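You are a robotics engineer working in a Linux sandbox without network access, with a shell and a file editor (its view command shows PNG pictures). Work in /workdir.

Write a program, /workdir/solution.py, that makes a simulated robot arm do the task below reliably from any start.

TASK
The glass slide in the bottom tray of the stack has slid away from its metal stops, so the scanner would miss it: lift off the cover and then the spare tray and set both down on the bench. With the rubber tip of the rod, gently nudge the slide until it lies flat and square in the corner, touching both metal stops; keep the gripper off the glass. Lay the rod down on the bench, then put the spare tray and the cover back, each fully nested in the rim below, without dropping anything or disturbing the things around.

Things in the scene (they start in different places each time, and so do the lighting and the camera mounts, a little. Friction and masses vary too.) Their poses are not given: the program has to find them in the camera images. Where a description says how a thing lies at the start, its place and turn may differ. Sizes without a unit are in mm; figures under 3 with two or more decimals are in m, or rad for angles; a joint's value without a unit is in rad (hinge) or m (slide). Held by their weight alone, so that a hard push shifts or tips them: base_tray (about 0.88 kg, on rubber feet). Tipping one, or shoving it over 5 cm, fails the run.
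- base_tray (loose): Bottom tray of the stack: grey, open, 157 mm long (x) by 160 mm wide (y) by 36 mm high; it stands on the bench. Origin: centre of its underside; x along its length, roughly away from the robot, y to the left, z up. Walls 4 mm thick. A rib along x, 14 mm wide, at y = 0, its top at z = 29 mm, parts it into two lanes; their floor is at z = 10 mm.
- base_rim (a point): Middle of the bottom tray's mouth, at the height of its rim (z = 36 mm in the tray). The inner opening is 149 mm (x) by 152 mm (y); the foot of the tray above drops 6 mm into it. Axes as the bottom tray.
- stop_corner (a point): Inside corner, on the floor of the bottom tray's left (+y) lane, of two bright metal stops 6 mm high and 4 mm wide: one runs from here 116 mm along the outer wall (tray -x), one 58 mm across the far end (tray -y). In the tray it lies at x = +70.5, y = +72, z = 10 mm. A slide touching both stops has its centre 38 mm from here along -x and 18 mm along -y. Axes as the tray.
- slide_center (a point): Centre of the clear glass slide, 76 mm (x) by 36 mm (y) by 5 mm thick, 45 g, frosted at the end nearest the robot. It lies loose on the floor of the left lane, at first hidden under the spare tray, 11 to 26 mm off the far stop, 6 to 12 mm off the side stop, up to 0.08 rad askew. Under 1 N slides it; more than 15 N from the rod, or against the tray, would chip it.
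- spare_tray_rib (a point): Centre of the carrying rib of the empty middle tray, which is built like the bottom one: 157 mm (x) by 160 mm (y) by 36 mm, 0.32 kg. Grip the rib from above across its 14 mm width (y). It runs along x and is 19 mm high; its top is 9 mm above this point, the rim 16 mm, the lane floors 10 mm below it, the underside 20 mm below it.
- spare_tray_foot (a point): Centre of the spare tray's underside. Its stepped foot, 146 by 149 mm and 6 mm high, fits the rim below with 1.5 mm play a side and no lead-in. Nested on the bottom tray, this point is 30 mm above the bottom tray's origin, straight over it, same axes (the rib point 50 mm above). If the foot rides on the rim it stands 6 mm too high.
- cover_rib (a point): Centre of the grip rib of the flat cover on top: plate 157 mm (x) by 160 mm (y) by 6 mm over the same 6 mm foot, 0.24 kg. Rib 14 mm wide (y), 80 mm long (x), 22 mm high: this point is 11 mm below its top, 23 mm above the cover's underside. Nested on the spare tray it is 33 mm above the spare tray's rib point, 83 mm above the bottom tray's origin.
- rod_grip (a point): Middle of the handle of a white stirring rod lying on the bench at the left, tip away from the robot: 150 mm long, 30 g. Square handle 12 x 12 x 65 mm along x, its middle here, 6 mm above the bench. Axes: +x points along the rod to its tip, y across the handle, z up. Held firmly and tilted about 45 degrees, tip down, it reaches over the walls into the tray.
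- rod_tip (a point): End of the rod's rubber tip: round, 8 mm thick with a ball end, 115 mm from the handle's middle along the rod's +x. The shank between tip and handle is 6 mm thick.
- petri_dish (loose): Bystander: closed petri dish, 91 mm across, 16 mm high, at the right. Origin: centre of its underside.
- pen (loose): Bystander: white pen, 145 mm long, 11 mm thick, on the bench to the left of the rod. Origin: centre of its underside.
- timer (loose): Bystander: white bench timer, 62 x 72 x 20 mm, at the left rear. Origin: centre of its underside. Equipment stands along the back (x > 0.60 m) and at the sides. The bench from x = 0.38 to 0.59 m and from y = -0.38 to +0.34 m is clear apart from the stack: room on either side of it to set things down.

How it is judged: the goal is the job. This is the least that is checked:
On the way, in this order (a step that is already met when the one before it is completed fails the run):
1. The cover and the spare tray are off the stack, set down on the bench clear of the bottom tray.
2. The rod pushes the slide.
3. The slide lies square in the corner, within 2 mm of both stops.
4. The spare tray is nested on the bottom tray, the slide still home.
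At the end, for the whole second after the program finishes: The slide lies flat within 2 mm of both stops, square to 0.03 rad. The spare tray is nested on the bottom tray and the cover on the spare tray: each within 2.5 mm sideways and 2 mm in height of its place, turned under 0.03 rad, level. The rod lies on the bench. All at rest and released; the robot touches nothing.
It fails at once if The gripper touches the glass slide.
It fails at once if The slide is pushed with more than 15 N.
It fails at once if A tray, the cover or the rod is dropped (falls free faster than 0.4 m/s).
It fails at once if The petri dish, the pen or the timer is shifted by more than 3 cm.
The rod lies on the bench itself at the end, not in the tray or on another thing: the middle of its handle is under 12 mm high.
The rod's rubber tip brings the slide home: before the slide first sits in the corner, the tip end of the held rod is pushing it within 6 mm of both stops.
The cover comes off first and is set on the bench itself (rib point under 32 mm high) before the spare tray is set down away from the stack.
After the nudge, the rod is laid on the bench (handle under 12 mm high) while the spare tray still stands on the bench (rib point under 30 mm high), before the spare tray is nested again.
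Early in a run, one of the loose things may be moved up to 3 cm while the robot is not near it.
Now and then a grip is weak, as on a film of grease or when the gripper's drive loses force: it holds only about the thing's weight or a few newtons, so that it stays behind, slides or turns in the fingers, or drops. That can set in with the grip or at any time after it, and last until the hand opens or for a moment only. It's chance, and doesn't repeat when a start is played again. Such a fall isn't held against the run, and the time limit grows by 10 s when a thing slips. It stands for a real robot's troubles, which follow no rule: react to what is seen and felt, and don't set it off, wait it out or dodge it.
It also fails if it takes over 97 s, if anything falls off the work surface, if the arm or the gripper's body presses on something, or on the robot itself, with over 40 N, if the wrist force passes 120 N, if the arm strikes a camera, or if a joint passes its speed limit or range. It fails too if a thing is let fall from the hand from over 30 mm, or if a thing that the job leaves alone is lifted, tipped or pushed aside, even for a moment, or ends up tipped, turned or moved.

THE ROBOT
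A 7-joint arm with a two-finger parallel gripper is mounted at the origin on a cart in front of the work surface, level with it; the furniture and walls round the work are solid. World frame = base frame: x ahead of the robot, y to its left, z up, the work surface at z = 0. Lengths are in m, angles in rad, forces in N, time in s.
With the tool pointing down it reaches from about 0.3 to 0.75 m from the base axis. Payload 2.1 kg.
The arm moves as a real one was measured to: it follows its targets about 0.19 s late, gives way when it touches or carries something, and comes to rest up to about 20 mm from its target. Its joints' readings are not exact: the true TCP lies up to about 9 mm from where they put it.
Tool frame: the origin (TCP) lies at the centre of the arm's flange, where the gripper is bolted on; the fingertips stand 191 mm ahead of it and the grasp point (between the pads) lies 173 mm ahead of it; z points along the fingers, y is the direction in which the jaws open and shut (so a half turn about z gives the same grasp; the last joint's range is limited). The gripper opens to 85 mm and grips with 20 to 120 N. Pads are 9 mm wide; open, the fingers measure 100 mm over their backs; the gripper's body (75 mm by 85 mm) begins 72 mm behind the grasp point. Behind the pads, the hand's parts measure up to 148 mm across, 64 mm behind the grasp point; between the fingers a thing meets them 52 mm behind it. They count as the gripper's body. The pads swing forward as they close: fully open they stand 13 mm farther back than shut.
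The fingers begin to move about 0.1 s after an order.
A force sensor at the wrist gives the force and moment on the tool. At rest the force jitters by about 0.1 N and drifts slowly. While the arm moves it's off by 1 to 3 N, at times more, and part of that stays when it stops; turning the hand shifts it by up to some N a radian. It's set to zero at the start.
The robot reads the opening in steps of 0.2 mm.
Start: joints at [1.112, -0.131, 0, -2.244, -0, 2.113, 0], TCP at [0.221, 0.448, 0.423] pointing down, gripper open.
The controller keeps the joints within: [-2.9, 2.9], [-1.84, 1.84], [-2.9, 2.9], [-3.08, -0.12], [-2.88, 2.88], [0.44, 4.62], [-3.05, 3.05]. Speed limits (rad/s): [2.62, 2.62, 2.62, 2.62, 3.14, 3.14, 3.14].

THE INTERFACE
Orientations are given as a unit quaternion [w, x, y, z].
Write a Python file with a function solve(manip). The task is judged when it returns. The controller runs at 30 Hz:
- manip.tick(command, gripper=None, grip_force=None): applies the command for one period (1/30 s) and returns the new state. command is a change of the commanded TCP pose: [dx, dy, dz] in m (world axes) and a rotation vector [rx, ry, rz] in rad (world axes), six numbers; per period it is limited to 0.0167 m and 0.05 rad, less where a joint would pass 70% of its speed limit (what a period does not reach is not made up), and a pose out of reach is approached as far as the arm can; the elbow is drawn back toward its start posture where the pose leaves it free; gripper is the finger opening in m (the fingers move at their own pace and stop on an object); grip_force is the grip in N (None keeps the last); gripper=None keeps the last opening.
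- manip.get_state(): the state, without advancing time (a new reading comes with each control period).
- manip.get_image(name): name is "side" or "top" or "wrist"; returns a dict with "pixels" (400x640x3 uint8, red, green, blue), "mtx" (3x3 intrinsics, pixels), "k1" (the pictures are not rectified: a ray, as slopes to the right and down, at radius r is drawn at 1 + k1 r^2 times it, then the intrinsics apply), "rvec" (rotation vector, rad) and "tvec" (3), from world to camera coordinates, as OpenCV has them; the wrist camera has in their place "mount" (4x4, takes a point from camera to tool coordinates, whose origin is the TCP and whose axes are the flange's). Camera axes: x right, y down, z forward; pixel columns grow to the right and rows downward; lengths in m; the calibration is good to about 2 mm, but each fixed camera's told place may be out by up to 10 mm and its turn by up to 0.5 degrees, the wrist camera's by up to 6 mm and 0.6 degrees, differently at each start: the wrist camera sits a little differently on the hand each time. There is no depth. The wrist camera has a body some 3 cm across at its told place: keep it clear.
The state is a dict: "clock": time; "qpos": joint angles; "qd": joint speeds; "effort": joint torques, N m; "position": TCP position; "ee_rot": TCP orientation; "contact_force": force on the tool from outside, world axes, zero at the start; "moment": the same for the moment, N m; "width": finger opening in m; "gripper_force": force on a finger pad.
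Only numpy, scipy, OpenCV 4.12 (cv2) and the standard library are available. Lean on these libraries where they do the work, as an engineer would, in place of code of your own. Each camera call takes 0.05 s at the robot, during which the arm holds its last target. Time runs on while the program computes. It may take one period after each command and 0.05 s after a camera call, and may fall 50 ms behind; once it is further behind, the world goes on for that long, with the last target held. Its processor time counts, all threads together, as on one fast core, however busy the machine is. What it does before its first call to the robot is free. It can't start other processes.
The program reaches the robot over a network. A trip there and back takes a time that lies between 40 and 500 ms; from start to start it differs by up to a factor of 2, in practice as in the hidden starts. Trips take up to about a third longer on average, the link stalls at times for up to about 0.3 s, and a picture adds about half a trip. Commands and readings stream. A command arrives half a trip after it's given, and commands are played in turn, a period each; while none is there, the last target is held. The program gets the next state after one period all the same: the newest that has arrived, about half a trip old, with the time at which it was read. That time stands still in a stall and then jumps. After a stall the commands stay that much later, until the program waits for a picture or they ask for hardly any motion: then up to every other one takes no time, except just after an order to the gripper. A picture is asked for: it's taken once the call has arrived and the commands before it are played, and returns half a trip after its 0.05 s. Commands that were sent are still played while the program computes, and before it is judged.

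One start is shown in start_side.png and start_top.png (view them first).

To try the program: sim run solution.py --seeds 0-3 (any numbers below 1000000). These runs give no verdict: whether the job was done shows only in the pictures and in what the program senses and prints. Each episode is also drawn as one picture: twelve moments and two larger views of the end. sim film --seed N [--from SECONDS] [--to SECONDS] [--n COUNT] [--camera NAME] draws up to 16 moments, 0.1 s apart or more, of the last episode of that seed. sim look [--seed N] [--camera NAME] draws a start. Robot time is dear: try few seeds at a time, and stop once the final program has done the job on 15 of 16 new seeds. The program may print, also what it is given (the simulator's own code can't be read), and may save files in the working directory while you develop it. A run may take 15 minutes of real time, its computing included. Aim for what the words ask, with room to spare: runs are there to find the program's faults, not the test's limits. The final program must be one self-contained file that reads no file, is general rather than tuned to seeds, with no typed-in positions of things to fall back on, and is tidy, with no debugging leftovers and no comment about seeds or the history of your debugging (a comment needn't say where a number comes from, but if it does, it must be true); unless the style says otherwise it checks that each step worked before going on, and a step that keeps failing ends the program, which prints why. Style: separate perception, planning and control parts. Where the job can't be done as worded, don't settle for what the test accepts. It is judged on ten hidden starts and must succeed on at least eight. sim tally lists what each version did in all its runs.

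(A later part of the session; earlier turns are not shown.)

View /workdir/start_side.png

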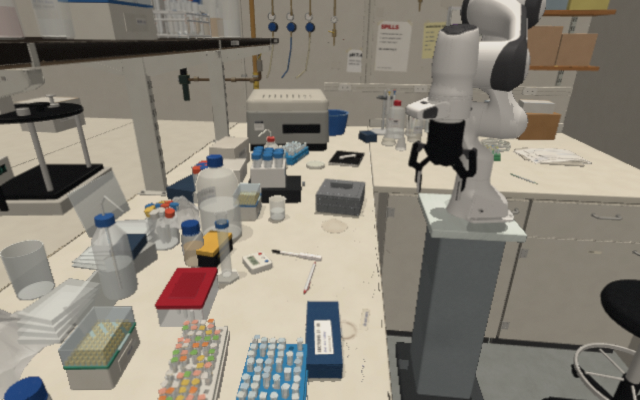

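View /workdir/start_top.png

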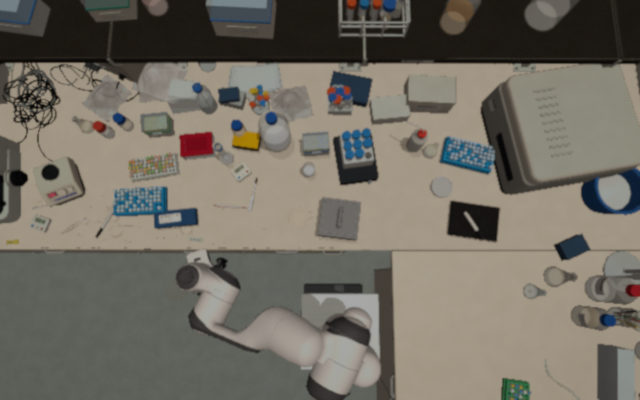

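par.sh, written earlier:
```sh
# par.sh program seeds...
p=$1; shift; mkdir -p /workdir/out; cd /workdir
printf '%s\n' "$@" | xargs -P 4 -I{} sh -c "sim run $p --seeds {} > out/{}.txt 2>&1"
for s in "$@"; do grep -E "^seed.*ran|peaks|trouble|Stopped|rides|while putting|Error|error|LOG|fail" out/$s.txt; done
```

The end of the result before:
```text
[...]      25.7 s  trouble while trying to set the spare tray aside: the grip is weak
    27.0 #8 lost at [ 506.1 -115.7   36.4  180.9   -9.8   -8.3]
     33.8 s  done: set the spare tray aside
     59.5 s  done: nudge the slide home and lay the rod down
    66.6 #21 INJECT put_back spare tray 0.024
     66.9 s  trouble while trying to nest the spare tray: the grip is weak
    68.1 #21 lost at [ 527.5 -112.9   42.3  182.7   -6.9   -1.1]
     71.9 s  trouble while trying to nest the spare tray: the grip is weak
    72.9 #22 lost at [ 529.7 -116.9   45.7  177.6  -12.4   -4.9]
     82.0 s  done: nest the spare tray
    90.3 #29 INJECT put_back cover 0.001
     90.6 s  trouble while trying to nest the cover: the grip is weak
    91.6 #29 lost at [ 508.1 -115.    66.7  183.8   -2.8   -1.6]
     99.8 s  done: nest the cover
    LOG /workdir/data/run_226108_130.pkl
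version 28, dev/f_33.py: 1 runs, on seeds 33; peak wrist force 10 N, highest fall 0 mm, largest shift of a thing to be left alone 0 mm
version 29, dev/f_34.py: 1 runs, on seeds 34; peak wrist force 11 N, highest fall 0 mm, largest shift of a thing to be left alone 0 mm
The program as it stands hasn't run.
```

```bash
cd /workdir && cat dev/par.sh && md5sum solution.py && grep -nE "note\(|DEV|seed" solution.py; awk 'length>120' solution.py | wc -l; wc -l solution.py; sh dev/par.sh solution.py 200 201 202 203 204 205 206 207; for s in 200 201 202 203 204 205 206 207; do echo "== $s"; cat out/$s.txt; done
```

```text
# par.sh program seeds...
p=$1; shift; mkdir -p /workdir/out; cd /workdir
printf '%s\n' "$@" | xargs -P 4 -I{} sh -c "sim run $p --seeds {} > out/{}.txt 2>&1"
for s in "$@"; do grep -E "^seed.*ran|peaks|trouble|Stopped|rides|while putting|Error|error|LOG|fail" out/$s.txt; done
308658b073ccf48f8d624a8ddd5c5b3d  solution.py
0
1528 solution.py
seed 200: ran (63.71 s, 0.72 s of it while the program computed)
  peaks (forces smoothed over 0.04 s; joint_speed as a share of its limit): {'wrist_N': 9.03, 'joint_speed': 0.57}
seed 201: ran (60.73 s, 0.63 s of it while the program computed)
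  peaks (forces smoothed over 0.04 s; joint_speed as a share of its limit): {'wrist_N': 7.58, 'joint_speed': 0.57}
seed 202: ran (60.33 s, 0.7 s of it while the program computed)
  peaks (forces smoothed over 0.04 s; joint_speed as a share of its limit): {'wrist_N': 9.22, 'joint_speed': 0.57}
seed 203: ran (72.68 s, 1.36 s of it while the program computed)
  peaks (forces smoothed over 0.04 s; joint_speed as a share of its limit): {'wrist_N': 9.81, 'joint_speed': 0.57}
      2.9 s  trouble while trying to set the cover aside: the cover is not in sight
     10.0 s  trouble while trying to set the cover aside: it does not lie level in its place
seed 204: ran (64.51 s, 0.68 s of it while the program computed)
  peaks (forces smoothed over 0.04 s; joint_speed as a share of its limit): {'wrist_N': 6.87, 'joint_speed': 0.57}
seed 205: ran (63.84 s, 0.72 s of it while the program computed)
  peaks (forces smoothed over 0.04 s; joint_speed as a share of its limit): {'wrist_N': 7.86, 'joint_speed': 0.56}
seed 206: ran (62.23 s, 1.12 s of it while the program computed)
  peaks (forces smoothed over 0.04 s; joint_speed as a share of its limit): {'wrist_N': 9.08, 'joint_speed': 0.56}
seed 207: ran (60.4 s, 0.55 s of it while the program computed)
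  peaks (forces smoothed over 0.04 s; joint_speed as a share of its limit): {'wrist_N': 7.49, 'joint_speed': 0.58}
== 200
seed 200: ran (63.71 s, 0.72 s of it while the program computed)
  peaks (forces smoothed over 0.04 s; joint_speed as a share of its limit): {'wrist_N': 9.03, 'joint_speed': 0.57}
  printed:
      0.4 s  done: find the stack
      7.7 s  done: set the cover aside
     14.3 s  done: set the spare tray aside
     36.2 s  gaps to the far and the side stop: -0.3 and 0.0 mm
     41.5 s  done: nudge the slide home and lay the rod down
     52.6 s  done: nest the spare tray
     61.5 s  done: nest the cover
seed 200 drawn, picture: /workdir/pics/film_55_200.png
1 run
== 201
seed 201: ran (60.73 s, 0.63 s of it while the program computed)
  peaks (forces smoothed over 0.04 s; joint_speed as a share of its limit): {'wrist_N': 7.58, 'joint_speed': 0.57}
  printed:
      0.5 s  done: find the stack
      8.3 s  done: set the cover aside
     14.8 s  done: set the spare tray aside
     34.0 s  gaps to the far and the side stop: -0.4 and 0.0 mm
     38.6 s  done: nudge the slide home and lay the rod down
     50.1 s  done: nest the spare tray
     58.7 s  done: nest the cover
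seed 201 drawn, picture: /workdir/pics/film_56_201.png
1 run
== 202
seed 202: ran (60.33 s, 0.7 s of it while the program computed)
  peaks (forces smoothed over 0.04 s; joint_speed as a share of its limit): {'wrist_N': 9.22, 'joint_speed': 0.57}
  printed:
      0.5 s  done: find the stack
      7.9 s  done: set the cover aside
     14.9 s  done: set the spare tray aside
     34.3 s  gaps to the far and the side stop: -0.3 and 0.3 mm
     38.8 s  done: nudge the slide home and lay the rod down
     49.2 s  done: nest the spare tray
     58.2 s  done: nest the cover
seed 202 drawn, picture: /workdir/pics/film_57_202.png
1 run
== 203
seed 203: ran (72.68 s, 1.36 s of it while the program computed)
  peaks (forces smoothed over 0.04 s; joint_speed as a share of its limit): {'wrist_N': 9.81, 'joint_speed': 0.57}
  printed:
      0.5 s  done: find the stack
      2.9 s  trouble while trying to set the cover aside: the cover is not in sight
     10.0 s  trouble while trying to set the cover aside: it does not lie level in its place
     16.9 s  done: set the cover aside
     24.0 s  done: set the spare tray aside
     44.4 s  gaps to the far and the side stop: -0.2 and 0.2 mm
     49.1 s  done: nudge the slide home and lay the rod down
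     61.4 s  done: nest the spare tray
     70.2 s  done: nest the cover
seed 203 drawn, picture: /workdir/pics/film_54_203.png
1 run
== 204
seed 204: ran (64.51 s, 0.68 s of it while the program computed)
  peaks (forces smoothed over 0.04 s; joint_speed as a share of its limit): {'wrist_N': 6.87, 'joint_speed': 0.57}
  printed:
      0.5 s  done: find the stack
      8.8 s  done: set the cover aside
     15.9 s  done: set the spare tray aside
     37.0 s  gaps to the far and the side stop: -1.4 and 0.0 mm
     41.6 s  done: nudge the slide home and lay the rod down
     53.1 s  done: nest the spare tray
     62.3 s  done: nest the cover
seed 204 drawn, picture: /workdir/pics/film_58_204.png
1 run
== 205
seed 205: ran (63.84 s, 0.72 s of it while the program computed)
  peaks (forces smoothed over 0.04 s; joint_speed as a share of its limit): {'wrist_N': 7.86, 'joint_speed': 0.56}
  printed:
      0.5 s  done: find the stack
      8.2 s  done: set the cover aside
     15.0 s  done: set the spare tray aside
     35.6 s  gaps to the far and the side stop: 0.1 and 0.1 mm
     40.8 s  done: nudge the slide home and lay the rod down
     52.6 s  done: nest the spare tray
     61.7 s  done: nest the cover
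seed 205 drawn, picture: /workdir/pics/film_59_205.png
1 run
== 206
seed 206: ran (62.23 s, 1.12 s of it while the program computed)
  peaks (forces smoothed over 0.04 s; joint_speed as a share of its limit): {'wrist_N': 9.08, 'joint_speed': 0.56}
  printed:
      0.9 s  done: find the stack
      8.6 s  done: set the cover aside
     15.8 s  done: set the spare tray aside
     36.2 s  gaps to the far and the side stop: -1.4 and -0.2 mm
     40.6 s  done: nudge the slide home and lay the rod down
     51.3 s  done: nest the spare tray
     60.0 s  done: nest the cover
seed 206 drawn, picture: /workdir/pics/film_60_206.png
1 run
== 207
seed 207: ran (60.4 s, 0.55 s of it while the program computed)
  peaks (forces smoothed over 0.04 s; joint_speed as a share of its limit): {'wrist_N': 7.49, 'joint_speed': 0.58}
  printed:
      0.5 s  done: find the stack
      8.4 s  done: set the cover aside
     15.1 s  done: set the spare tray aside
     34.0 s  gaps to the far and the side stop: -1.4 and -0.0 mm
     38.8 s  done: nudge the slide home and lay the rod down
     49.5 s  done: nest the spare tray
     58.3 s  done: nest the cover
seed 207 drawn, picture: /workdir/pics/film_61_207.png
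1 run
```

```bash
cd /workdir && sh dev/par.sh solution.py 208 209 210 211 212 213 214 215; for s in 208 209 210 211 212 213 214 215; do echo "== $s"; grep -vE "peaks|printed|1 run" out/$s.txt; done; sim tally | tail -25; sim film --seed 203 --from 2 --to 17 --n 16
```

View /workdir/pics/film_54_203.png

```text
seed 208: ran (75.32 s, 0.72 s of it while the program computed)
  peaks (forces smoothed over 0.04 s; joint_speed as a share of its limit): {'wrist_N': 9.68, 'joint_speed': 0.56}
      4.9 s  trouble while trying to set the cover aside: the grip is weak
     17.0 s  trouble while trying to set the spare tray aside: the grip is weak
seed 209: ran (60.87 s, 0.75 s of it while the program computed)
  peaks (forces smoothed over 0.04 s; joint_speed as a share of its limit): {'wrist_N': 10.25, 'joint_speed': 0.58}
seed 210: ran (70.36 s, 0.85 s of it while the program computed)
  peaks (forces smoothed over 0.04 s; joint_speed as a share of its limit): {'wrist_N': 9.47, 'joint_speed': 0.59}
     21.5 s  trouble while trying to nudge the slide home and lay the rod down: the grip is weak
seed 211: ran (63.83 s, 0.53 s of it while the program computed)
  peaks (forces smoothed over 0.04 s; joint_speed as a share of its limit): {'wrist_N': 8.3, 'joint_speed': 0.56}
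seed 212: ran (81.23 s, 1.63 s of it while the program computed)
  peaks (forces smoothed over 0.04 s; joint_speed as a share of its limit): {'wrist_N': 9.48, 'joint_speed': 0.61}
     23.3 s  trouble while trying to nudge the slide home and lay the rod down: the grip is weak
     68.5 s  trouble while trying to nest the cover: the grip is weak
seed 213: ran (60.0 s, 1.07 s of it while the program computed)
  peaks (forces smoothed over 0.04 s; joint_speed as a share of its limit): {'wrist_N': 10.07, 'joint_speed': 0.57}
seed 214: ran (59.18 s, 0.73 s of it while the program computed)
  peaks (forces smoothed over 0.04 s; joint_speed as a share of its limit): {'wrist_N': 9.62, 'joint_speed': 0.57}
seed 215: ran (74.31 s, 2.67 s of it while the program computed)
  peaks (forces smoothed over 0.04 s; joint_speed as a share of its limit): {'wrist_N': 14.36, 'joint_speed': 0.56}
     19.6 s  trouble while trying to nudge the slide home and lay the rod down: the rod is not in sight
     21.6 s  trouble while trying to nudge the slide home and lay the rod down: the rod is not in sight
     28.8 s  trouble while trying to nudge the slide home and lay the rod down: the fingers did not close on it
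== 208
seed 208: ran (75.32 s, 0.72 s of it while the program computed)
      0.6 s  done: find the stack
      4.9 s  trouble while trying to set the cover aside: the grip is weak
     13.1 s  done: set the cover aside
     17.0 s  trouble while trying to set the spare tray aside: the grip is weak
     25.6 s  done: set the spare tray aside
     47.6 s  gaps to the far and the side stop: -0.6 and -0.0 mm
     52.8 s  done: nudge the slide home and lay the rod down
     63.8 s  done: nest the spare tray
     73.1 s  done: nest the cover
seed 208 drawn, picture: /workdir/pics/film_62_208.png
== 209
seed 209: ran (60.87 s, 0.75 s of it while the program computed)
      0.4 s  done: find the stack
      8.5 s  done: set the cover aside
     15.3 s  done: set the spare tray aside
     35.2 s  gaps to the far and the side stop: -0.3 and 0.1 mm
     39.6 s  done: nudge the slide home and lay the rod down
     50.6 s  done: nest the spare tray
     58.7 s  done: nest the cover
seed 209 drawn, picture: /workdir/pics/film_63_209.png
== 210
seed 210: ran (70.36 s, 0.85 s of it while the program computed)
      0.5 s  done: find the stack
      8.4 s  done: set the cover aside
     15.3 s  done: set the spare tray aside
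     21.5 s  trouble while trying to nudge the slide home and lay the rod down: the grip is weak
     42.2 s  gaps to the far and the side stop: -0.2 and 0.2 mm
     46.8 s  done: nudge the slide home and lay the rod down
     58.7 s  done: nest the spare tray
     68.2 s  done: nest the cover
seed 210 drawn, picture: /workdir/pics/film_65_210.png
== 211
seed 211: ran (63.83 s, 0.53 s of it while the program computed)
      0.4 s  done: find the stack
      8.4 s  done: set the cover aside
     15.4 s  done: set the spare tray aside
     37.6 s  gaps to the far and the side stop: -0.5 and 0.6 mm
     42.5 s  done: nudge the slide home and lay the rod down
     53.4 s  done: nest the spare tray
     61.8 s  done: nest the cover
seed 211 drawn, picture: /workdir/pics/film_64_211.png
== 212
seed 212: ran (81.23 s, 1.63 s of it while the program computed)
      0.9 s  done: find the stack
      8.8 s  done: set the cover aside
     15.8 s  done: set the spare tray aside
     23.3 s  trouble while trying to nudge the slide home and lay the rod down: the grip is weak
     47.8 s  gaps to the far and the side stop: -0.3 and 0.2 mm
     52.9 s  done: nudge the slide home and lay the rod down
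     63.5 s  done: nest the spare tray
     68.5 s  trouble while trying to nest the cover: the grip is weak
     79.1 s  done: nest the cover
seed 212 drawn, picture: /workdir/pics/film_66_212.png
== 213
seed 213: ran (60.0 s, 1.07 s of it while the program computed)
      0.9 s  done: find the stack
      8.0 s  done: set the cover aside
     14.5 s  done: set the spare tray aside
     33.7 s  gaps to the far and the side stop: -0.5 and 0.1 mm
     38.8 s  done: nudge the slide home and lay the rod down
     49.5 s  done: nest the spare tray
     57.9 s  done: nest the cover
seed 213 drawn, picture: /workdir/pics/film_67_213.png
== 214
seed 214: ran (59.18 s, 0.73 s of it while the program computed)
      0.4 s  done: find the stack
      8.1 s  done: set the cover aside
     14.8 s  done: set the spare tray aside
     33.7 s  gaps to the far and the side stop: -0.3 and 0.0 mm
     37.9 s  done: nudge the slide home and lay the rod down
     48.8 s  done: nest the spare tray
     57.0 s  done: nest the cover
seed 214 drawn, picture: /workdir/pics/film_68_214.png
== 215
seed 215: ran (74.31 s, 2.67 s of it while the program computed)
      0.9 s  done: find the stack
      9.0 s  done: set the cover aside
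     16.3 s  done: set the spare tray aside
     19.6 s  trouble while trying to nudge the slide home and lay the rod down: the rod is not in sight
     21.6 s  trouble while trying to nudge the slide home and lay the rod down: the rod is not in sight
     28.8 s  trouble while trying to nudge the slide home and lay the rod down: the fingers did not close on it
     47.1 s  gaps to the far and the side stop: -1.2 and -0.2 mm
     51.5 s  done: nudge the slide home and lay the rod down
     62.4 s  done: nest the spare tray
     72.2 s  done: nest the cover
seed 215 drawn, picture: /workdir/pics/film_69_215.png
versions 1-18: 24 runs
version 19, dev/f_4.py: 1 runs, on seeds 4; peak wrist force 20 N, highest fall 48 mm, largest shift of a thing to be left alone 0 mm
version 20, dev/f_28.py: 1 runs, on seeds 28; peak wrist force 8 N, highest fall 35 mm, largest shift of a thing to be left alone 0 mm
version 21, dev/f_28.py: 1 runs, on seeds 28; peak wrist force 7 N, highest fall 646 mm, largest shift of a thing to be left alone 0 mm
version 22, dev/f_30.py: 1 runs, on seeds 30; peak wrist force 9 N, highest fall 27 mm, largest shift of a thing to be left alone 0 mm
version 23, dev/f_29.py: 1 runs, on seeds 29; peak wrist force 7 N, highest fall 25 mm, largest shift of a thing to be left alone 0 mm
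version 24, dev/f_26.py: 1 runs, on seeds 26; peak wrist force 16 N, highest fall 0 mm, largest shift of a thing to be left alone 0 mm
version 25, dev/f_12.py: 1 runs, on seeds 12; peak wrist force 9 N, highest fall 39 mm, largest shift of a thing to be left alone 0 mm
version 26, dev/run.py: 4 runs, on seeds 26,31-33; peak wrist force 9 N, highest fall 26 mm, largest shift of a thing to be left alone 0 mm
version 27, solution.py: 16 runs, on seeds 100-115; peak wrist force 17 N, highest fall 0 mm, largest shift of a thing to be left alone 0 mm
version 28, dev/f_33.py: 1 runs, on seeds 33; peak wrist force 10 N, highest fall 0 mm, largest shift of a thing to be left alone 0 mm
version 29, dev/f_34.py: 1 runs, on seeds 34; peak wrist force 11 N, highest fall 0 mm, largest shift of a thing to be left alone 0 mm
version 30, solution.py as it stands: 16 runs, on seeds 200-215; peak wrist force 14 N, highest fall 2 mm, largest shift of a thing to be left alone 0 mm
picture: /workdir/pics/part_5_203.png
```

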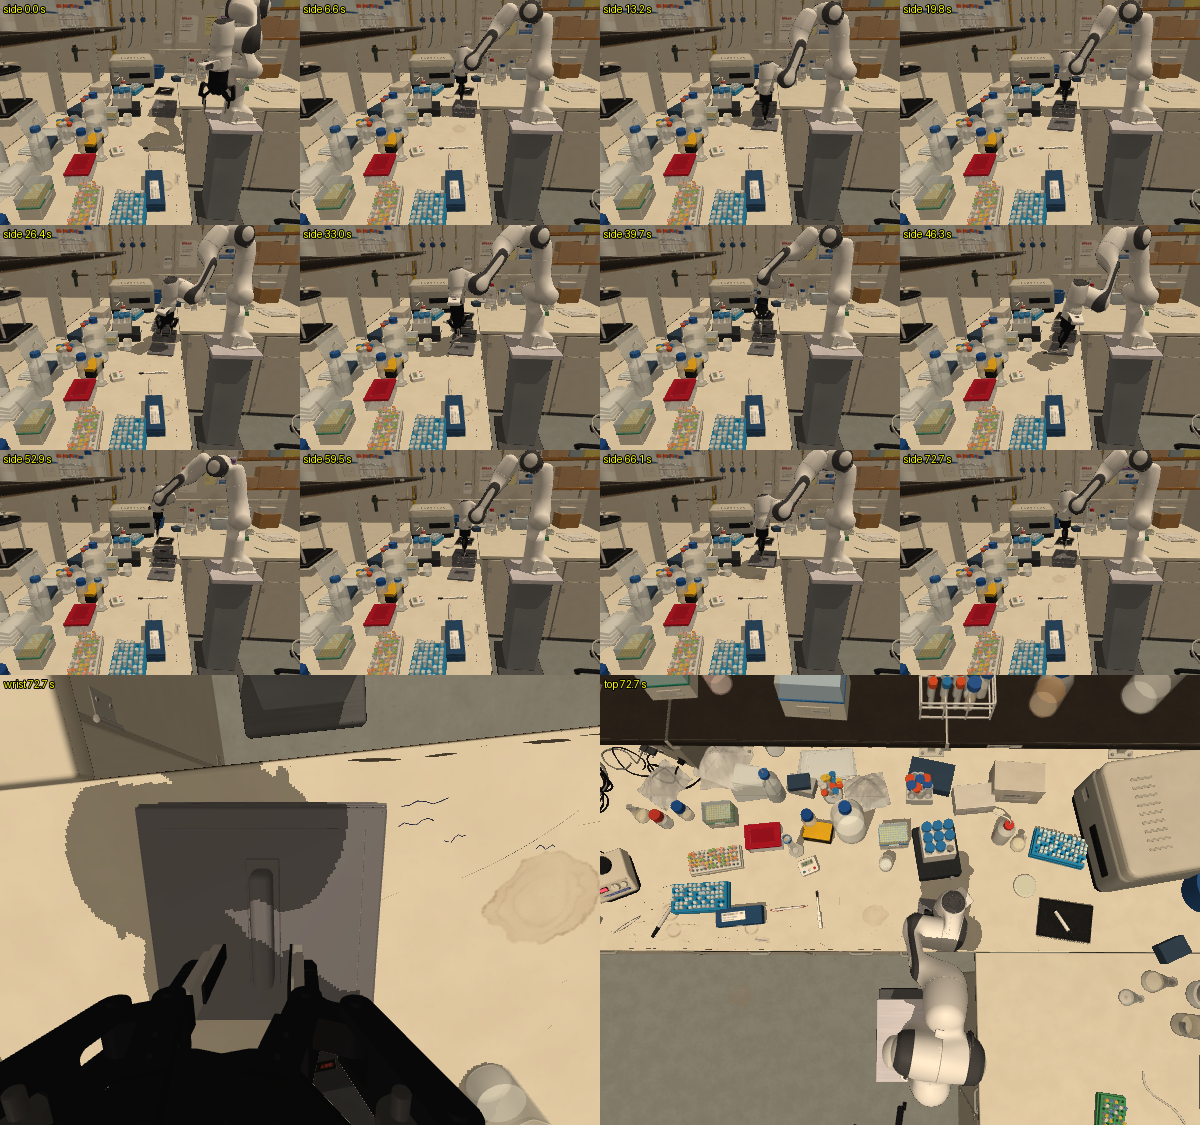

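View /workdir/pics/part_5_203.png

```bash
cd /workdir && sim film --seed 203 --from 2 --to 17 --n 16 --camera wrist; sim film --seed 215 --from 17 --to 34 --n 16 --camera wrist; cat src/e_job.py
```

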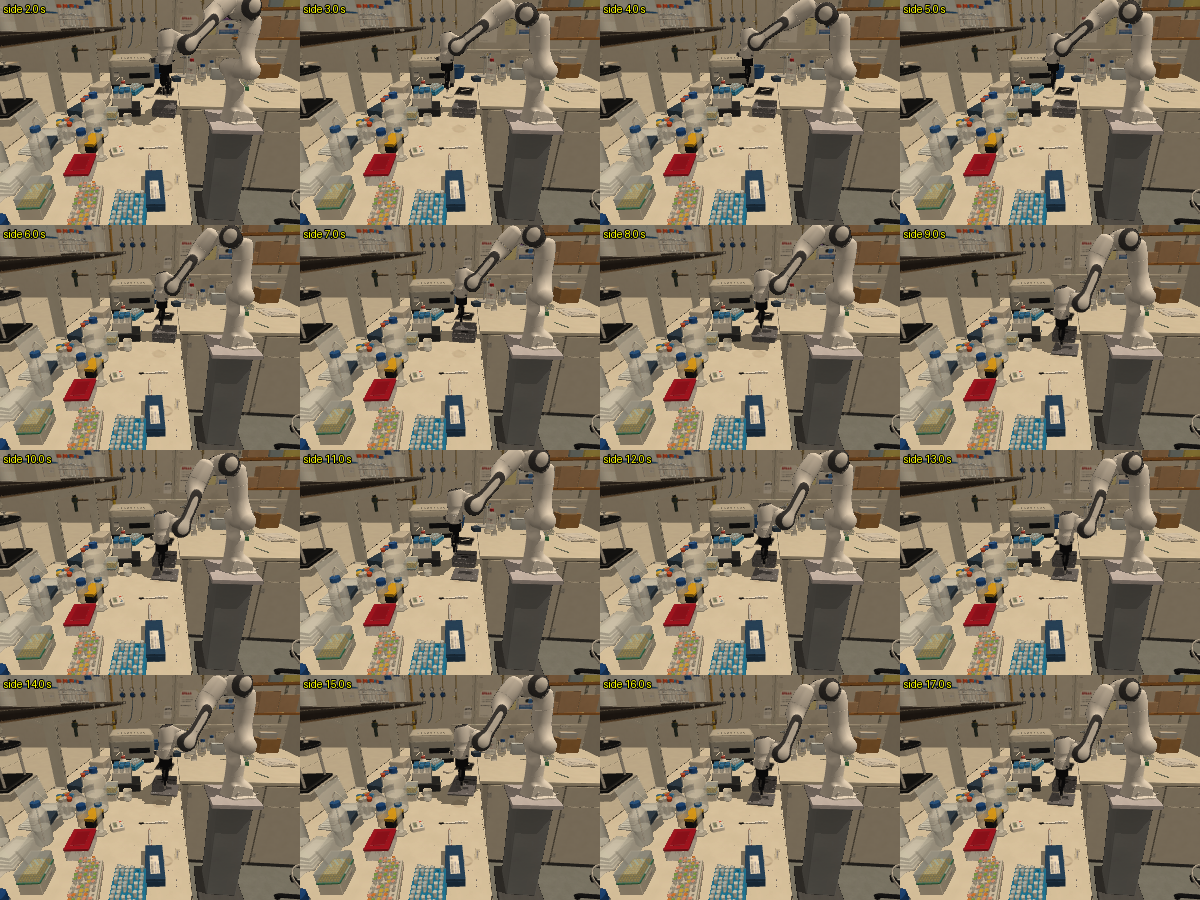

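```text
picture: /workdir/pics/part_6_203.png
picture: /workdir/pics/part_7_215.png
# =============================================================================
# The job
# =============================================================================

FAST, BRISK, SLOW, PUSH = 0.36, 0.15, 0.035, 0.018      # m/s
RIB_OPENING, ROD_OPENING = 0.036, 0.026
RIB_FORCE, ROD_FORCE = 80.0, 100.0
HOME_GAP = 0.0008                   # the camera cannot tell a smaller gap from touching
NEAR = np.array([0.003, 0.003, 0.003, 0.007, 0.007, 0.012])     # spread of a pose seen before
RETRY_SHIFTS = 0.006 * np.array([(0, 0), (1, 1), (-1, -1), (1, -1), (-1, 1)])
GOOD_FIT = 0.62
ON_SPOT = (0.05, 0.4)               # shift and turn of the rod that leave room for the usual grasp


class Job:
    def __init__(self, manip):
        self.arm = Arm(manip)
        self.base, self.spare = make_tray("bottom tray"), make_tray("spare tray")
        self.cover, self.rod = make_cover(), make_rod()
        self.mount = None
        self.held = None
        self.lifted_from = None     # the held thing's pose when it was gripped
        self.spots = {}             # where each thing goes on the bench
        self.stack = None           # the bottom tray's pose as found with the hand upright
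        self.slide = None           # in the bottom tray
        self.slide_home = False

    def run(self):
        self.attempt("find the stack", self.survey)
        self.attempt("set the cover aside", self.set_aside, self.cover, self.spare)
        self.attempt("set the spare tray aside", self.set_aside, self.spare, self.base)
        self.attempt("nudge the slide home and lay the rod down", self.use_rod)
        self.attempt("nest the spare tray", self.put_back, self.spare, self.base)
        self.attempt("nest the cover", self.put_back, self.cover, self.spare)
        self.arm.move(*self.rise())
        self.arm.rest()

    def attempt(self, title, step, *things, tries=5):
        for _ in range(tries):
            try:
                step(*things)
                self.say(f"done: {title}")
                return
            except StepFailed as trouble:
                reason = str(trouble)
                self.say(f"trouble while trying to {title}: {reason}")
                self.free_hand()
        raise GiveUp(f"could not {title} in {tries} tries: {reason}")

    def say(self, text):
        print(f"{self.arm.clock:5.1f} s  {text}")

    # ---- shared moves -------------------------------------------------------

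    def look(self):
        self.arm.wait(0.07)
        shot, flange = self.arm.picture("wrist")
        view = wrist_view(shot, flange, self.mount, self.arm.width)
        if self.held is not None:
            self.held.pose = flange @ self.held.in_hand
        return view

    def rise(self, height=TRAVEL_HEIGHT):
        """The leg that takes the working point straight up to this height."""
        lack = height - (self.arm.reference @ self.arm.point)[2, 3]
        return [(raised(self.arm.reference, max(lack, 0.0)), 0.25)]

    def take(self, thing, force):
        """Close the fingers on a thing and let the arm go where the grip draws it."""
        arm = self.arm
        arm.touching = True
        arm.grip(force)
        arm.relax()
        self.held, self.lifted_from = thing, thing.pose
        thing.in_hand, arm.load = inv(arm.flange) @ thing.pose, thing.weight

    def press_down(self, legs, free_force, depth=0.004):
        """Follow the legs, whose last ends at the expected surface, on down until it is felt."""
        arm = self.arm
        arm.touching = True
        *approach, (surface, speed) = legs
        arm.move(*approach, (raised(surface, -depth), speed))
        for _ in range(4):
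            arm.rest()
            note('press', arm.miss() * 1e3, arm.force - free_force)  # DEV
            if (arm.force[2] - free_force[2]) / (1.5 + arm.load / 3) - arm.miss()[2] / 0.004 > 1:
                return
            arm.move((raised(arm.reference, -0.004), SLOW), blend=0.2)
        raise StepFailed("no surface was felt under it")

    def let_go(self):
        arm, thing = self.arm, self.held
        arm.relax()
        arm.release(ROD_OPENING if thing is self.rod else RIB_OPENING)
        thing.pose = arm.flange @ thing.in_hand
        self.held, arm.point, arm.touching = None, pose(z=FINGERTIPS), False

    def free_hand(self):
        """After trouble: put down what is still held, and mark it to be searched for."""
        arm, thing = self.arm, self.held
        arm.least_grip = 0.0
        if thing is not None and arm.held_width is not None:
            try:
                arm.halt()
                if thing is self.rod:
                    self.lay_down_loose_rod()
                else:
                    self.set_down_loose(thing)
            except StepFailed as trouble:
                self.say(f"while putting it down: {trouble}")
        if thing is not None:
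            thing.pose, thing.lost = arm.flange @ thing.in_hand, True
            note('lost at', thing.pose)  # DEV
        arm.held_width = None
        arm.halt()
        if self.mount is not None:
            arm.release(ROD_OPENING)
        self.held, arm.point, arm.touching = None, pose(z=FINGERTIPS), False

    # ---- trays and cover ----------------------------------------------------

    def survey(self):
        """From the start pose: calibrate the wrist camera, and find the rod and the stack roughly."""
        arm = self.arm
        shot, flange = arm.picture("wrist")
        mount = calibrate_mount(shot, arm.width)
        rod = find_rod(wrist_view(shot, flange, mount, arm.width), LEFT_OF_CLEAR, 0.2, 0.0, [])
        if rod.support > GOOD_FIT and rod.count >= WHOLE_ROD:
            self.rod.pose = upright(rod.pose)
        top = pose(np.mean(CLEAR_X), np.mean(CLEAR_Y), 2 * NEST_STEP + self.cover.height)
        outlines = find_outlines(fixed_view(arm.picture("top")[0]), top, (0.085, 0.22),
                                 np.arange(-0.4, 0.41, 0.08), cell=0.004)
        score, lid = outlines[0] if outlines else (0.0, None)
        note('top', float(score), lid, rod.pose, rod.support)  # DEV
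        if score < 0.45:
            raise StepFailed("the top camera shows no stack on the bench")
        self.cover.pose = lid @ pose(z=-self.cover.height)
        self.mount = mount

    def locate(self, thing, below):
        """Go and look at a tray or the cover from above, and update its pose."""
        self.arm.fingers(RIB_OPENING + 0.02)
        self.arm.move(*self.rise(), (overlook(thing), FAST))
        view = self.look()
        fit = Fit(None, 0.0, 0)
        if below.pose is not None:
            fit = thing.fit(view, thing.pose, NEAR * ([1.5, 1.5, 2, 4, 4, 2] if thing.lost else 1))
        if fit.support < (0.85 if thing.lost else 0.78):
            if thing.lost:
                found = search_flat_thing(view, thing, resting_guesses(thing, below), [below])
            else:
                guesses = [upright(thing.pose) @ pose(y=aside) for aside in (0.0, -0.1, 0.1)]
                found = search_flat_thing(view, thing, guesses, [])
            fit = max(fit, found, key=lambda option: option.support)
        if fit.support < GOOD_FIT:
            thing.lost, thing.misses = below.pose is not None, thing.misses + 1
            raise StepFailed(f"the {thing.name} is not in sight")
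        thing.pose, thing.misses = fit.pose, 0

    def pick_up(self, thing, clear_of):
        """Grip the rib and lift the thing until it can pass over the tray `clear_of`."""
        arm = self.arm
        arm.fingers(RIB_OPENING)
        arm.move((hand_at(thing.pose, 0, 0, 0.055), 0.25),
                 (hand_at(thing.pose, 0, 0, thing.pinch), 0.1))
        arm.settle(0.002, 0.8)
        self.take(thing, RIB_FORCE)
        thing.lost = False
        x, y, z, yaw = coords(thing.pose)[:4]
        carried = thing.pose.copy() if tilt(thing.pose) < 0.03 else pose(x, y, z, yaw)
        carried[2, 3] = max(z + 0.013, clear_of.pose[2, 3] + NEST_STEP + LIFT)
        arm.move((raised(arm.reference, 0.008), 0.06), (carried @ inv(thing.in_hand), BRISK), blend=0.3)
        arm.touching = False
        if self.check_hold(self.look(), measured=False):
            raise StepFailed("it is sliding in the fingers")

    def check_hold(self, view, measured):
        """Measure the held tray's or cover's pose in the hand; True if it has slipped.

        The search is narrow if that pose has been `measured` already.  A pose far from
        the expected one has to fit clearly better.
        """
        thing, grip = self.held, pose(z=0.021)
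        spread = np.array([0.002, 0.0015, 0.002, 0.006, 0.008, 0.007])
        fit = thing.fit(view, thing.pose, spread / 5 if measured else spread, about=grip[:3, 3])
        for pitch in (0.0, 0.15, -0.15, 0.3, -0.3):
            if fit.support > 0.7:
                break
            other = thing.fit(view, thing.pose @ grip @ pose(pitch=pitch) @ inv(grip),
                              spread * [3, 1, 3, 2, 6, 2], about=grip[:3, 3])
            if other.support > fit.support + 0.12:
                fit = other
        if fit.support < 0.55:
            raise StepFailed("it is not in the fingers as it was gripped")
        change = coords(inv(thing.pose @ grip) @ fit.pose @ grip)
        note('in hand', inv(view.flange) @ fit.pose, 'change', change * 1e3)  # DEV
        thing.pose, thing.in_hand = fit.pose, inv(view.flange) @ fit.pose
        return abs(change[0]) > 0.008 or abs(change[2]) > 0.005 or abs(change[4]) > 0.07

    def set_aside(self, thing, below):
        arm = self.arm
        self.locate(thing, below)
        if thing.name not in self.spots:    # it has not been off the stack yet
            below.pose = thing.pose @ pose(z=-NEST_STEP)
            self.base.pose = self.stack = below.pose @ pose(z=-NEST_STEP * (below is self.spare))
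            parked = None if thing is self.cover else self.cover.pose
            self.spots[thing.name] = parking_spot(self.stack, parked, self.rod.pose)
        spot = self.spots[thing.name]
        self.pick_up(thing, below)
        self.lower_onto(spot)
        self.let_go()
        self.check_resting(thing, spot, 0.008)

    def lower_onto(self, place):
        """Carry the held tray or cover level to a place, and down until it stands there."""
        down = place @ inv(self.held.in_hand)
        height = max((self.arm.reference @ self.held.in_hand)[2, 3] - place[2, 3], 0.0)
        legs = [(raised(down, height), FAST), (raised(down, min(height, 0.01)), BRISK), (down, SLOW)]
        self.press_down(legs, self.arm.force)

    def set_down_loose(self, thing):
        """Put a badly held tray or cover down: where it was lifted, on the stack, or on its spot."""
        x, y, _, yaw = coords(self.arm.reference @ thing.in_hand)[:4]
        if np.linalg.norm(self.lifted_from[:2, 3] - [x, y]) < 0.02:
            place = self.lifted_from
        elif np.linalg.norm(self.base.pose[:2, 3] - [x, y]) < 0.05:
            place = pose(x, y, self.stack[2, 3] + NEST_STEP * (2 if thing is self.cover else 1), yaw)
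        else:
            place = self.spots[thing.name]
        self.lower_onto(place)
        self.arm.relax()

    def check_resting(self, thing, place, leeway):
        """Confirm that a thing just let go lies level at the height of `place`."""
        fit = thing.fit(self.look(), thing.pose, [0.002, 0.002, 0.003, 0.02, 0.02, 0.01])
        offset = coords(inv(place) @ fit.pose)
        note('resting', offset * 1e3)  # DEV
        thing.pose = fit.pose
        level = np.abs(offset[4:]).max() < 0.01 + 4 * leeway
        if fit.support < GOOD_FIT or abs(offset[2]) > leeway or not level:
            thing.lost = True
            raise StepFailed("it does not lie level in its place")

    def put_back(self, thing, below):
        """Nest a thing; one picture of it and the tray below cancels the arm's own errors."""
        arm = self.arm
        self.locate(thing, below)
        self.pick_up(thing, below)
        x, y, _, yaw = coords(below.pose)[:4]
        _, _, z, _, pitch, roll = coords(self.stack)
        below.pose = pose(x, y, z + NEST_STEP * (below is self.spare), yaw, pitch, roll)
        correction = np.array([0.0004, 0.0002])     # against the hand's usual drift on its way down
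        for retries in range(3):
            arm.move((peeking_pose(below.pose) @ inv(thing.in_hand), FAST))
            arm.wait(0.15)
            view = self.look()
            self.check_hold(view, measured=retries == 0)
            guesses = [below.pose @ pose(*shift) for shift in RETRY_SHIFTS]
            fit = below.best_fit(view, guesses, NEAR * [1.3, 1.3, 0.12, 0.4, 0.3, 1], 0.85, [thing])
            if fit.support < GOOD_FIT or fit.count < 15:
                raise StepFailed(f"the {below.name} is not in sight under it")
            below.pose = fit.pose
            nest = below.pose @ pose(z=NEST_STEP)
            nested = nest @ pose(*correction) @ inv(thing.in_hand)
            arm.move((raised(nested, 0.011), 0.08), blend=0.3)
            arm.settle(0.0005)
            free_force, free_moment = arm.force, np.asarray(arm.state["moment"])
            self.press_down([(nested, SLOW)], free_force, 0.003)
            proud = arm.flange[2, 3] - nested[2, 3]
            note('nest', proud * 1e3, np.asarray(arm.state["moment"]) - free_moment)  # DEV
            if proud < FOOT / 3:
                self.let_go()
                self.check_resting(thing, nest, FOOT / 3)
                return
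            # Its foot rides on the rim: the moment shows on which side.
            push = arm.force - free_force
            moment = np.asarray(arm.state["moment"]) - free_moment
            moment -= np.cross((arm.flange @ thing.in_hand)[:3, 3] - arm.flange[:3, 3], push)
            side = nest[:2, :2].T @ np.array([-moment[1], moment[0]]) / max(push[2], 1.0)
            correction -= 0.001 * np.clip(side / 0.07, -1, 1)
            self.say(f"the {thing.name} rides on the rim; lifting it to try again")
            arm.move((raised(nested, HOVER), 0.08), blend=0.3)
            arm.touching = False
        raise StepFailed("its foot keeps riding on the rim")

    # ---- rod and slide ------------------------------------------------------

    def use_rod(self):
        """Seat the slide and lay the rod down; a fallen rod is first brought back to its spot."""
        rod = self.rod
        self.locate_rod()
        spot = self.spots.setdefault(rod.name, upright(rod.pose))
        if not (self.rod_on_bench() and (self.slide_home or is_near(rod.pose, spot, *ON_SPOT))):
            self.pick_up_rod(fallen_rod_grasp(rod.pose, self.base.pose))
            self.lay_down_rod(in_view=False)
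            self.locate_rod()
            if not self.rod_on_bench():
                raise StepFailed("the rod does not lie on the bench")
        if self.slide_home:         # the rod got away on its way back
            self.recheck_slide()
            return
        rod.pose = upright(rod.pose)
        self.pick_up_rod(rod_grasp(rod.pose))
        self.check_rod(self.look())
        self.seat_slide()
        self.lay_down_rod(in_view=True)

    def rod_on_bench(self):
        height = self.rod.pose[2, 3] - self.spots[self.rod.name][2, 3]
        return height < 0.007 and tilt(self.rod.pose) < 0.06

    def locate_rod(self):
        """Look for the rod: from high up while it is lost, then from close by if it is on its spot."""
        arm, rod = self.arm, self.rod
        arm.fingers(ROD_OPENING + 0.02)
        bench, spot, legs = self.stack[2, 3], self.spots.get(rod.name), self.rise()
        for _ in range(4):
            searching = rod.lost or rod.pose is None
            if searching:
                middle, lookout = rod_search(rod, spot, self.stack)
            else:
                x, y, _, yaw = coords(rod.pose)[:4]
                rod.pose = pose(x, y, bench + rod.height, yaw)
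                middle, lookout = apply(rod.pose, 0.8 * BALL)[:2], rod_grasp(rod.pose, 0.07, 0.03)
            arm.move(*legs, (lookout, FAST))
            fit = find_rod(self.look(), middle, 0.22 if searching else 0.08, bench,
                           [self.cover, self.spare, self.base])
            note('rod', fit.pose, fit.support, fit.count)  # DEV
            if fit.support < GOOD_FIT:
                rod.lost, rod.misses = True, rod.misses + searching
                raise StepFailed("the rod is not in sight")
            as_expected = not searching and is_near(fit.pose, rod.pose, 0.025, 0.15)
            astray = spot is not None and not is_near(fit.pose, spot, *ON_SPOT)
            rod.pose, rod.lost, rod.misses = fit.pose, searching and fit.count < WHOLE_ROD, 0
            if as_expected or (astray and not rod.lost):
                return
            legs = []
        raise StepFailed("the rod is not seen well enough")

    def pick_up_rod(self, grasp):
        arm, rod = self.arm, self.rod
        arm.fingers(ROD_OPENING)
        arm.move((raised(grasp, 0.05), 0.25), (raised(grasp, 0.02), BRISK), (grasp, 0.06))
        arm.settle(0.0012, 1.0)
        self.take(rod, ROD_FORCE)
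        arm.move((raised(arm.reference, 0.05), BRISK), blend=0.3)
        arm.touching, arm.point = False, pose(*apply(rod.in_hand, BALL))

    def check_rod(self, view):
        """Measure the rod's pose between the fingers, which must be much as it was."""
        rod = self.rod
        fit = rod.fit(view, rod.pose, [0.0015, 0.0008, 0.0008, 0.002, 0.015, 0.008], about=ROD_GRIP)
        note('in hand', inv(view.flange) @ fit.pose, 'change', coords(inv(rod.pose) @ fit.pose) * 1e3, rubber_in_place(view, fit.pose))  # DEV
        if fit.support < 0.35 or not rubber_in_place(view, fit.pose):
            raise StepFailed("the rod has moved in the fingers")
        rod.pose, rod.in_hand = fit.pose, inv(view.flange) @ fit.pose

    def carry_rod(self, to, *further):
        in_hand, up = self.rod.in_hand, self.rise(0.068)[0]
        halfway = rod_halfway(up[0] @ in_hand, to @ in_hand) @ inv(in_hand)
        self.arm.move(up, (halfway, FAST), (to, FAST), *further)

    def ball_at(self, place, clearance):
        return rod_over(self.base.pose, self.rod.in_hand, *place, clearance)

    def measure_slide(self, view, spread, others):
        """Update the poses of the bottom tray and of the slide in it."""
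        fit = self.base.fit(view, self.base.pose, spread, others)
        if fit.support < GOOD_FIT:
            fit = search_flat_thing(view, self.base, [upright(self.base.pose)], [])
        if fit.support < GOOD_FIT:
            raise StepFailed("the bottom tray is not in sight")
        self.base.pose = fit.pose
        self.slide = find_slide(view, self.base, others)
        note('gaps', slide_gaps(self.slide) * 1e3, 'ball', apply(inv(self.base.pose) @ self.rod.pose, BALL) * 1e3)  # DEV

    def look_at_rod_and_slide(self, spread):
        view = self.look()
        self.check_rod(view)
        self.measure_slide(view, spread, [self.rod])

    def seat_slide(self):
        """Push the slide to the side stop, then to the far stop, until the camera shows no gap."""
        arm = self.arm
        self.carry_rod(self.ball_at((-0.035, 0.02), 0.05))
        arm.wait(0.1)
        self.look_at_rod_and_slide(NEAR * [2, 2, 1.3, 1.3, 1.3, 1.3])
        floor, gaps, idle_pushes = None, slide_gaps(self.slide), 0
        for _ in range(5):
            axis = int(floor is None or gaps[1] > (HOME_GAP if gaps[0] < HOME_GAP else 0.002))
            start, end = plan_push(self.slide, axis)
            if floor is None:
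                arm.move((self.ball_at(start, 0.035), BRISK), (self.ball_at(start, 0.009), 0.1))
                floor = self.feel_floor(start)
            else:
                here = apply(inv(self.base.pose) @ arm.reference @ self.rod.in_hand, BALL)[:2]
                corner = np.minimum(here, start)        # round the slide's near right corner
                arm.move((self.ball_at(corner, floor + 0.004), 0.08),
                         (self.ball_at(start, floor + 0.002), 0.08), blend=0.3)
            self.push(start, end, floor + 0.0012)
            self.look_at_rod_and_slide(NEAR / 2)
            gaps = slide_gaps(self.slide)
            idle_pushes += gaps[axis] > 0.003
            if gaps.max() < HOME_GAP or idle_pushes == 2:
                break
        self.check_slide_home()

    def check_slide_home(self):
        gaps = slide_gaps(self.slide)
        self.say("gaps to the far and the side stop: {:.1f} and {:.1f} mm".format(*1000 * gaps))
        self.slide_home = gaps.max() < 2 * HOME_GAP
        if not self.slide_home:
            raise StepFailed("the slide does not lie against both stops")

    def feel_floor(self, place):
        """Touch the lane's floor with the tip; returns its height over what the camera made it."""
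        arm = self.arm
        arm.settle(0.0015, 0.8)
        arm.touching, free = True, arm.force[2]
        if not arm.move((self.ball_at(place, -0.006), 0.014), blend=0.2,
                        until=lambda: arm.force[2] - free > 1.0):
            arm.rest()
            if arm.force[2] - free < 1.0:
                raise StepFailed("the tip did not feel the floor of the lane")
        ball = apply(inv(self.base.pose) @ arm.flange @ self.rod.in_hand, BALL)
        floor = ball[2] - FLOOR - BALL_RADIUS
        note('floor', floor * 1e3, arm.force[2] - free)  # DEV
        if floor > 0.004:
            raise StepFailed("the tip met something above the floor of the lane")
        return floor

    def push(self, start, end, clearance):
        """Run the ball from start to end, or until it meets 4 N, and back it off."""
        arm = self.arm
        arm.move((self.ball_at(start, clearance), 0.05), blend=0.2)
        arm.wait(0.15)
        arm.touching = False
        arm.settle(0.001, 0.8)
        arm.touching, free = True, arm.force
        arm.move((self.ball_at(end, clearance), PUSH), blend=0.25,
                 until=lambda: np.linalg.norm(arm.force - free) > 4.0)
        arm.rest()
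        note('pushed', arm.miss() * 1e3, arm.force - free)  # DEV
        axis = np.abs(end - start).argmax()
        arm.move((self.ball_at(end - 0.011 * np.eye(2)[axis], clearance + 0.001), 0.05), blend=0.25)
        arm.touching = False

    def recheck_slide(self):
        """Make sure that a falling rod has not knocked the slide out of its corner."""
        self.arm.move(*self.rise(), (overlook(self.base), FAST))
        self.measure_slide(self.look(), 2 * NEAR, [])
        self.check_slide_home()

    def lay_down_rod(self, in_view):
        """Lay the rod on its spot; the camera watches it if the grasp has its tip in view."""
        arm, rod = self.arm, self.rod

        def over_spot(height):
            return raised(self.spots[rod.name], height) @ inv(rod.in_hand)

        if in_view:
            self.carry_rod(over_spot(0.06), (over_spot(0.02), BRISK))
            self.check_rod(self.look())
        else:
            arm.move(*self.rise(0.07), (over_spot(0.06), FAST), (over_spot(0.02), BRISK))
            arm.rest()
        self.press_down([(over_spot(0.008), 0.08), (over_spot(0.0), SLOW)], arm.force, 0.003)
        self.let_go()
        if in_view:
            self.check_rod(self.look())
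            if not self.rod_on_bench():
                raise StepFailed("the rod does not lie on the bench")

    def lay_down_loose_rod(self):
        """Lay the rod back on its spot even if it hangs or swings in the fingers."""
        arm, spot = self.arm, self.spots[self.rod.name]
        length = BALL[0] - ROD_GRIP[0]

        def hand(height, forward):
            return spot @ pose(forward, 0.0, height) @ inv(self.rod.in_hand)

        arm.point, arm.touching = pose(z=FINGERTIPS), True
        fingertips = (arm.reference @ arm.point)[:3, 3]
        legs = []
        if np.linalg.norm(fingertips[:2] - spot[:2, 3]) > 0.06:
            legs, fingertips[2] = [*self.rise(0.16), (hand(0.16, 0.4 * length), FAST)], 0.16
        steepest = np.arcsin(np.clip((fingertips[2] - spot[2, 3]) / length, 0.0, 0.98))
        arc = [(hand(length * np.sin(a) + 0.002, length * (1 - np.cos(a)) / 2), 0.12)
               for a in np.linspace(steepest, 0, 5)]
        arm.move(*legs, arc[0])
        arm.fingers(0.0, 20.0)      # lightly, so that the bench can turn it
        arm.held_width = None
        arm.move(*arc[1:])
        arm.rest()


def solve(manip):
    try:
        Job(manip).run()
    except GiveUp as reason:
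        print(f"Stopped: {reason}")
```

View /workdir/pics/part_6_203.png

View /workdir/pics/part_7_215.png

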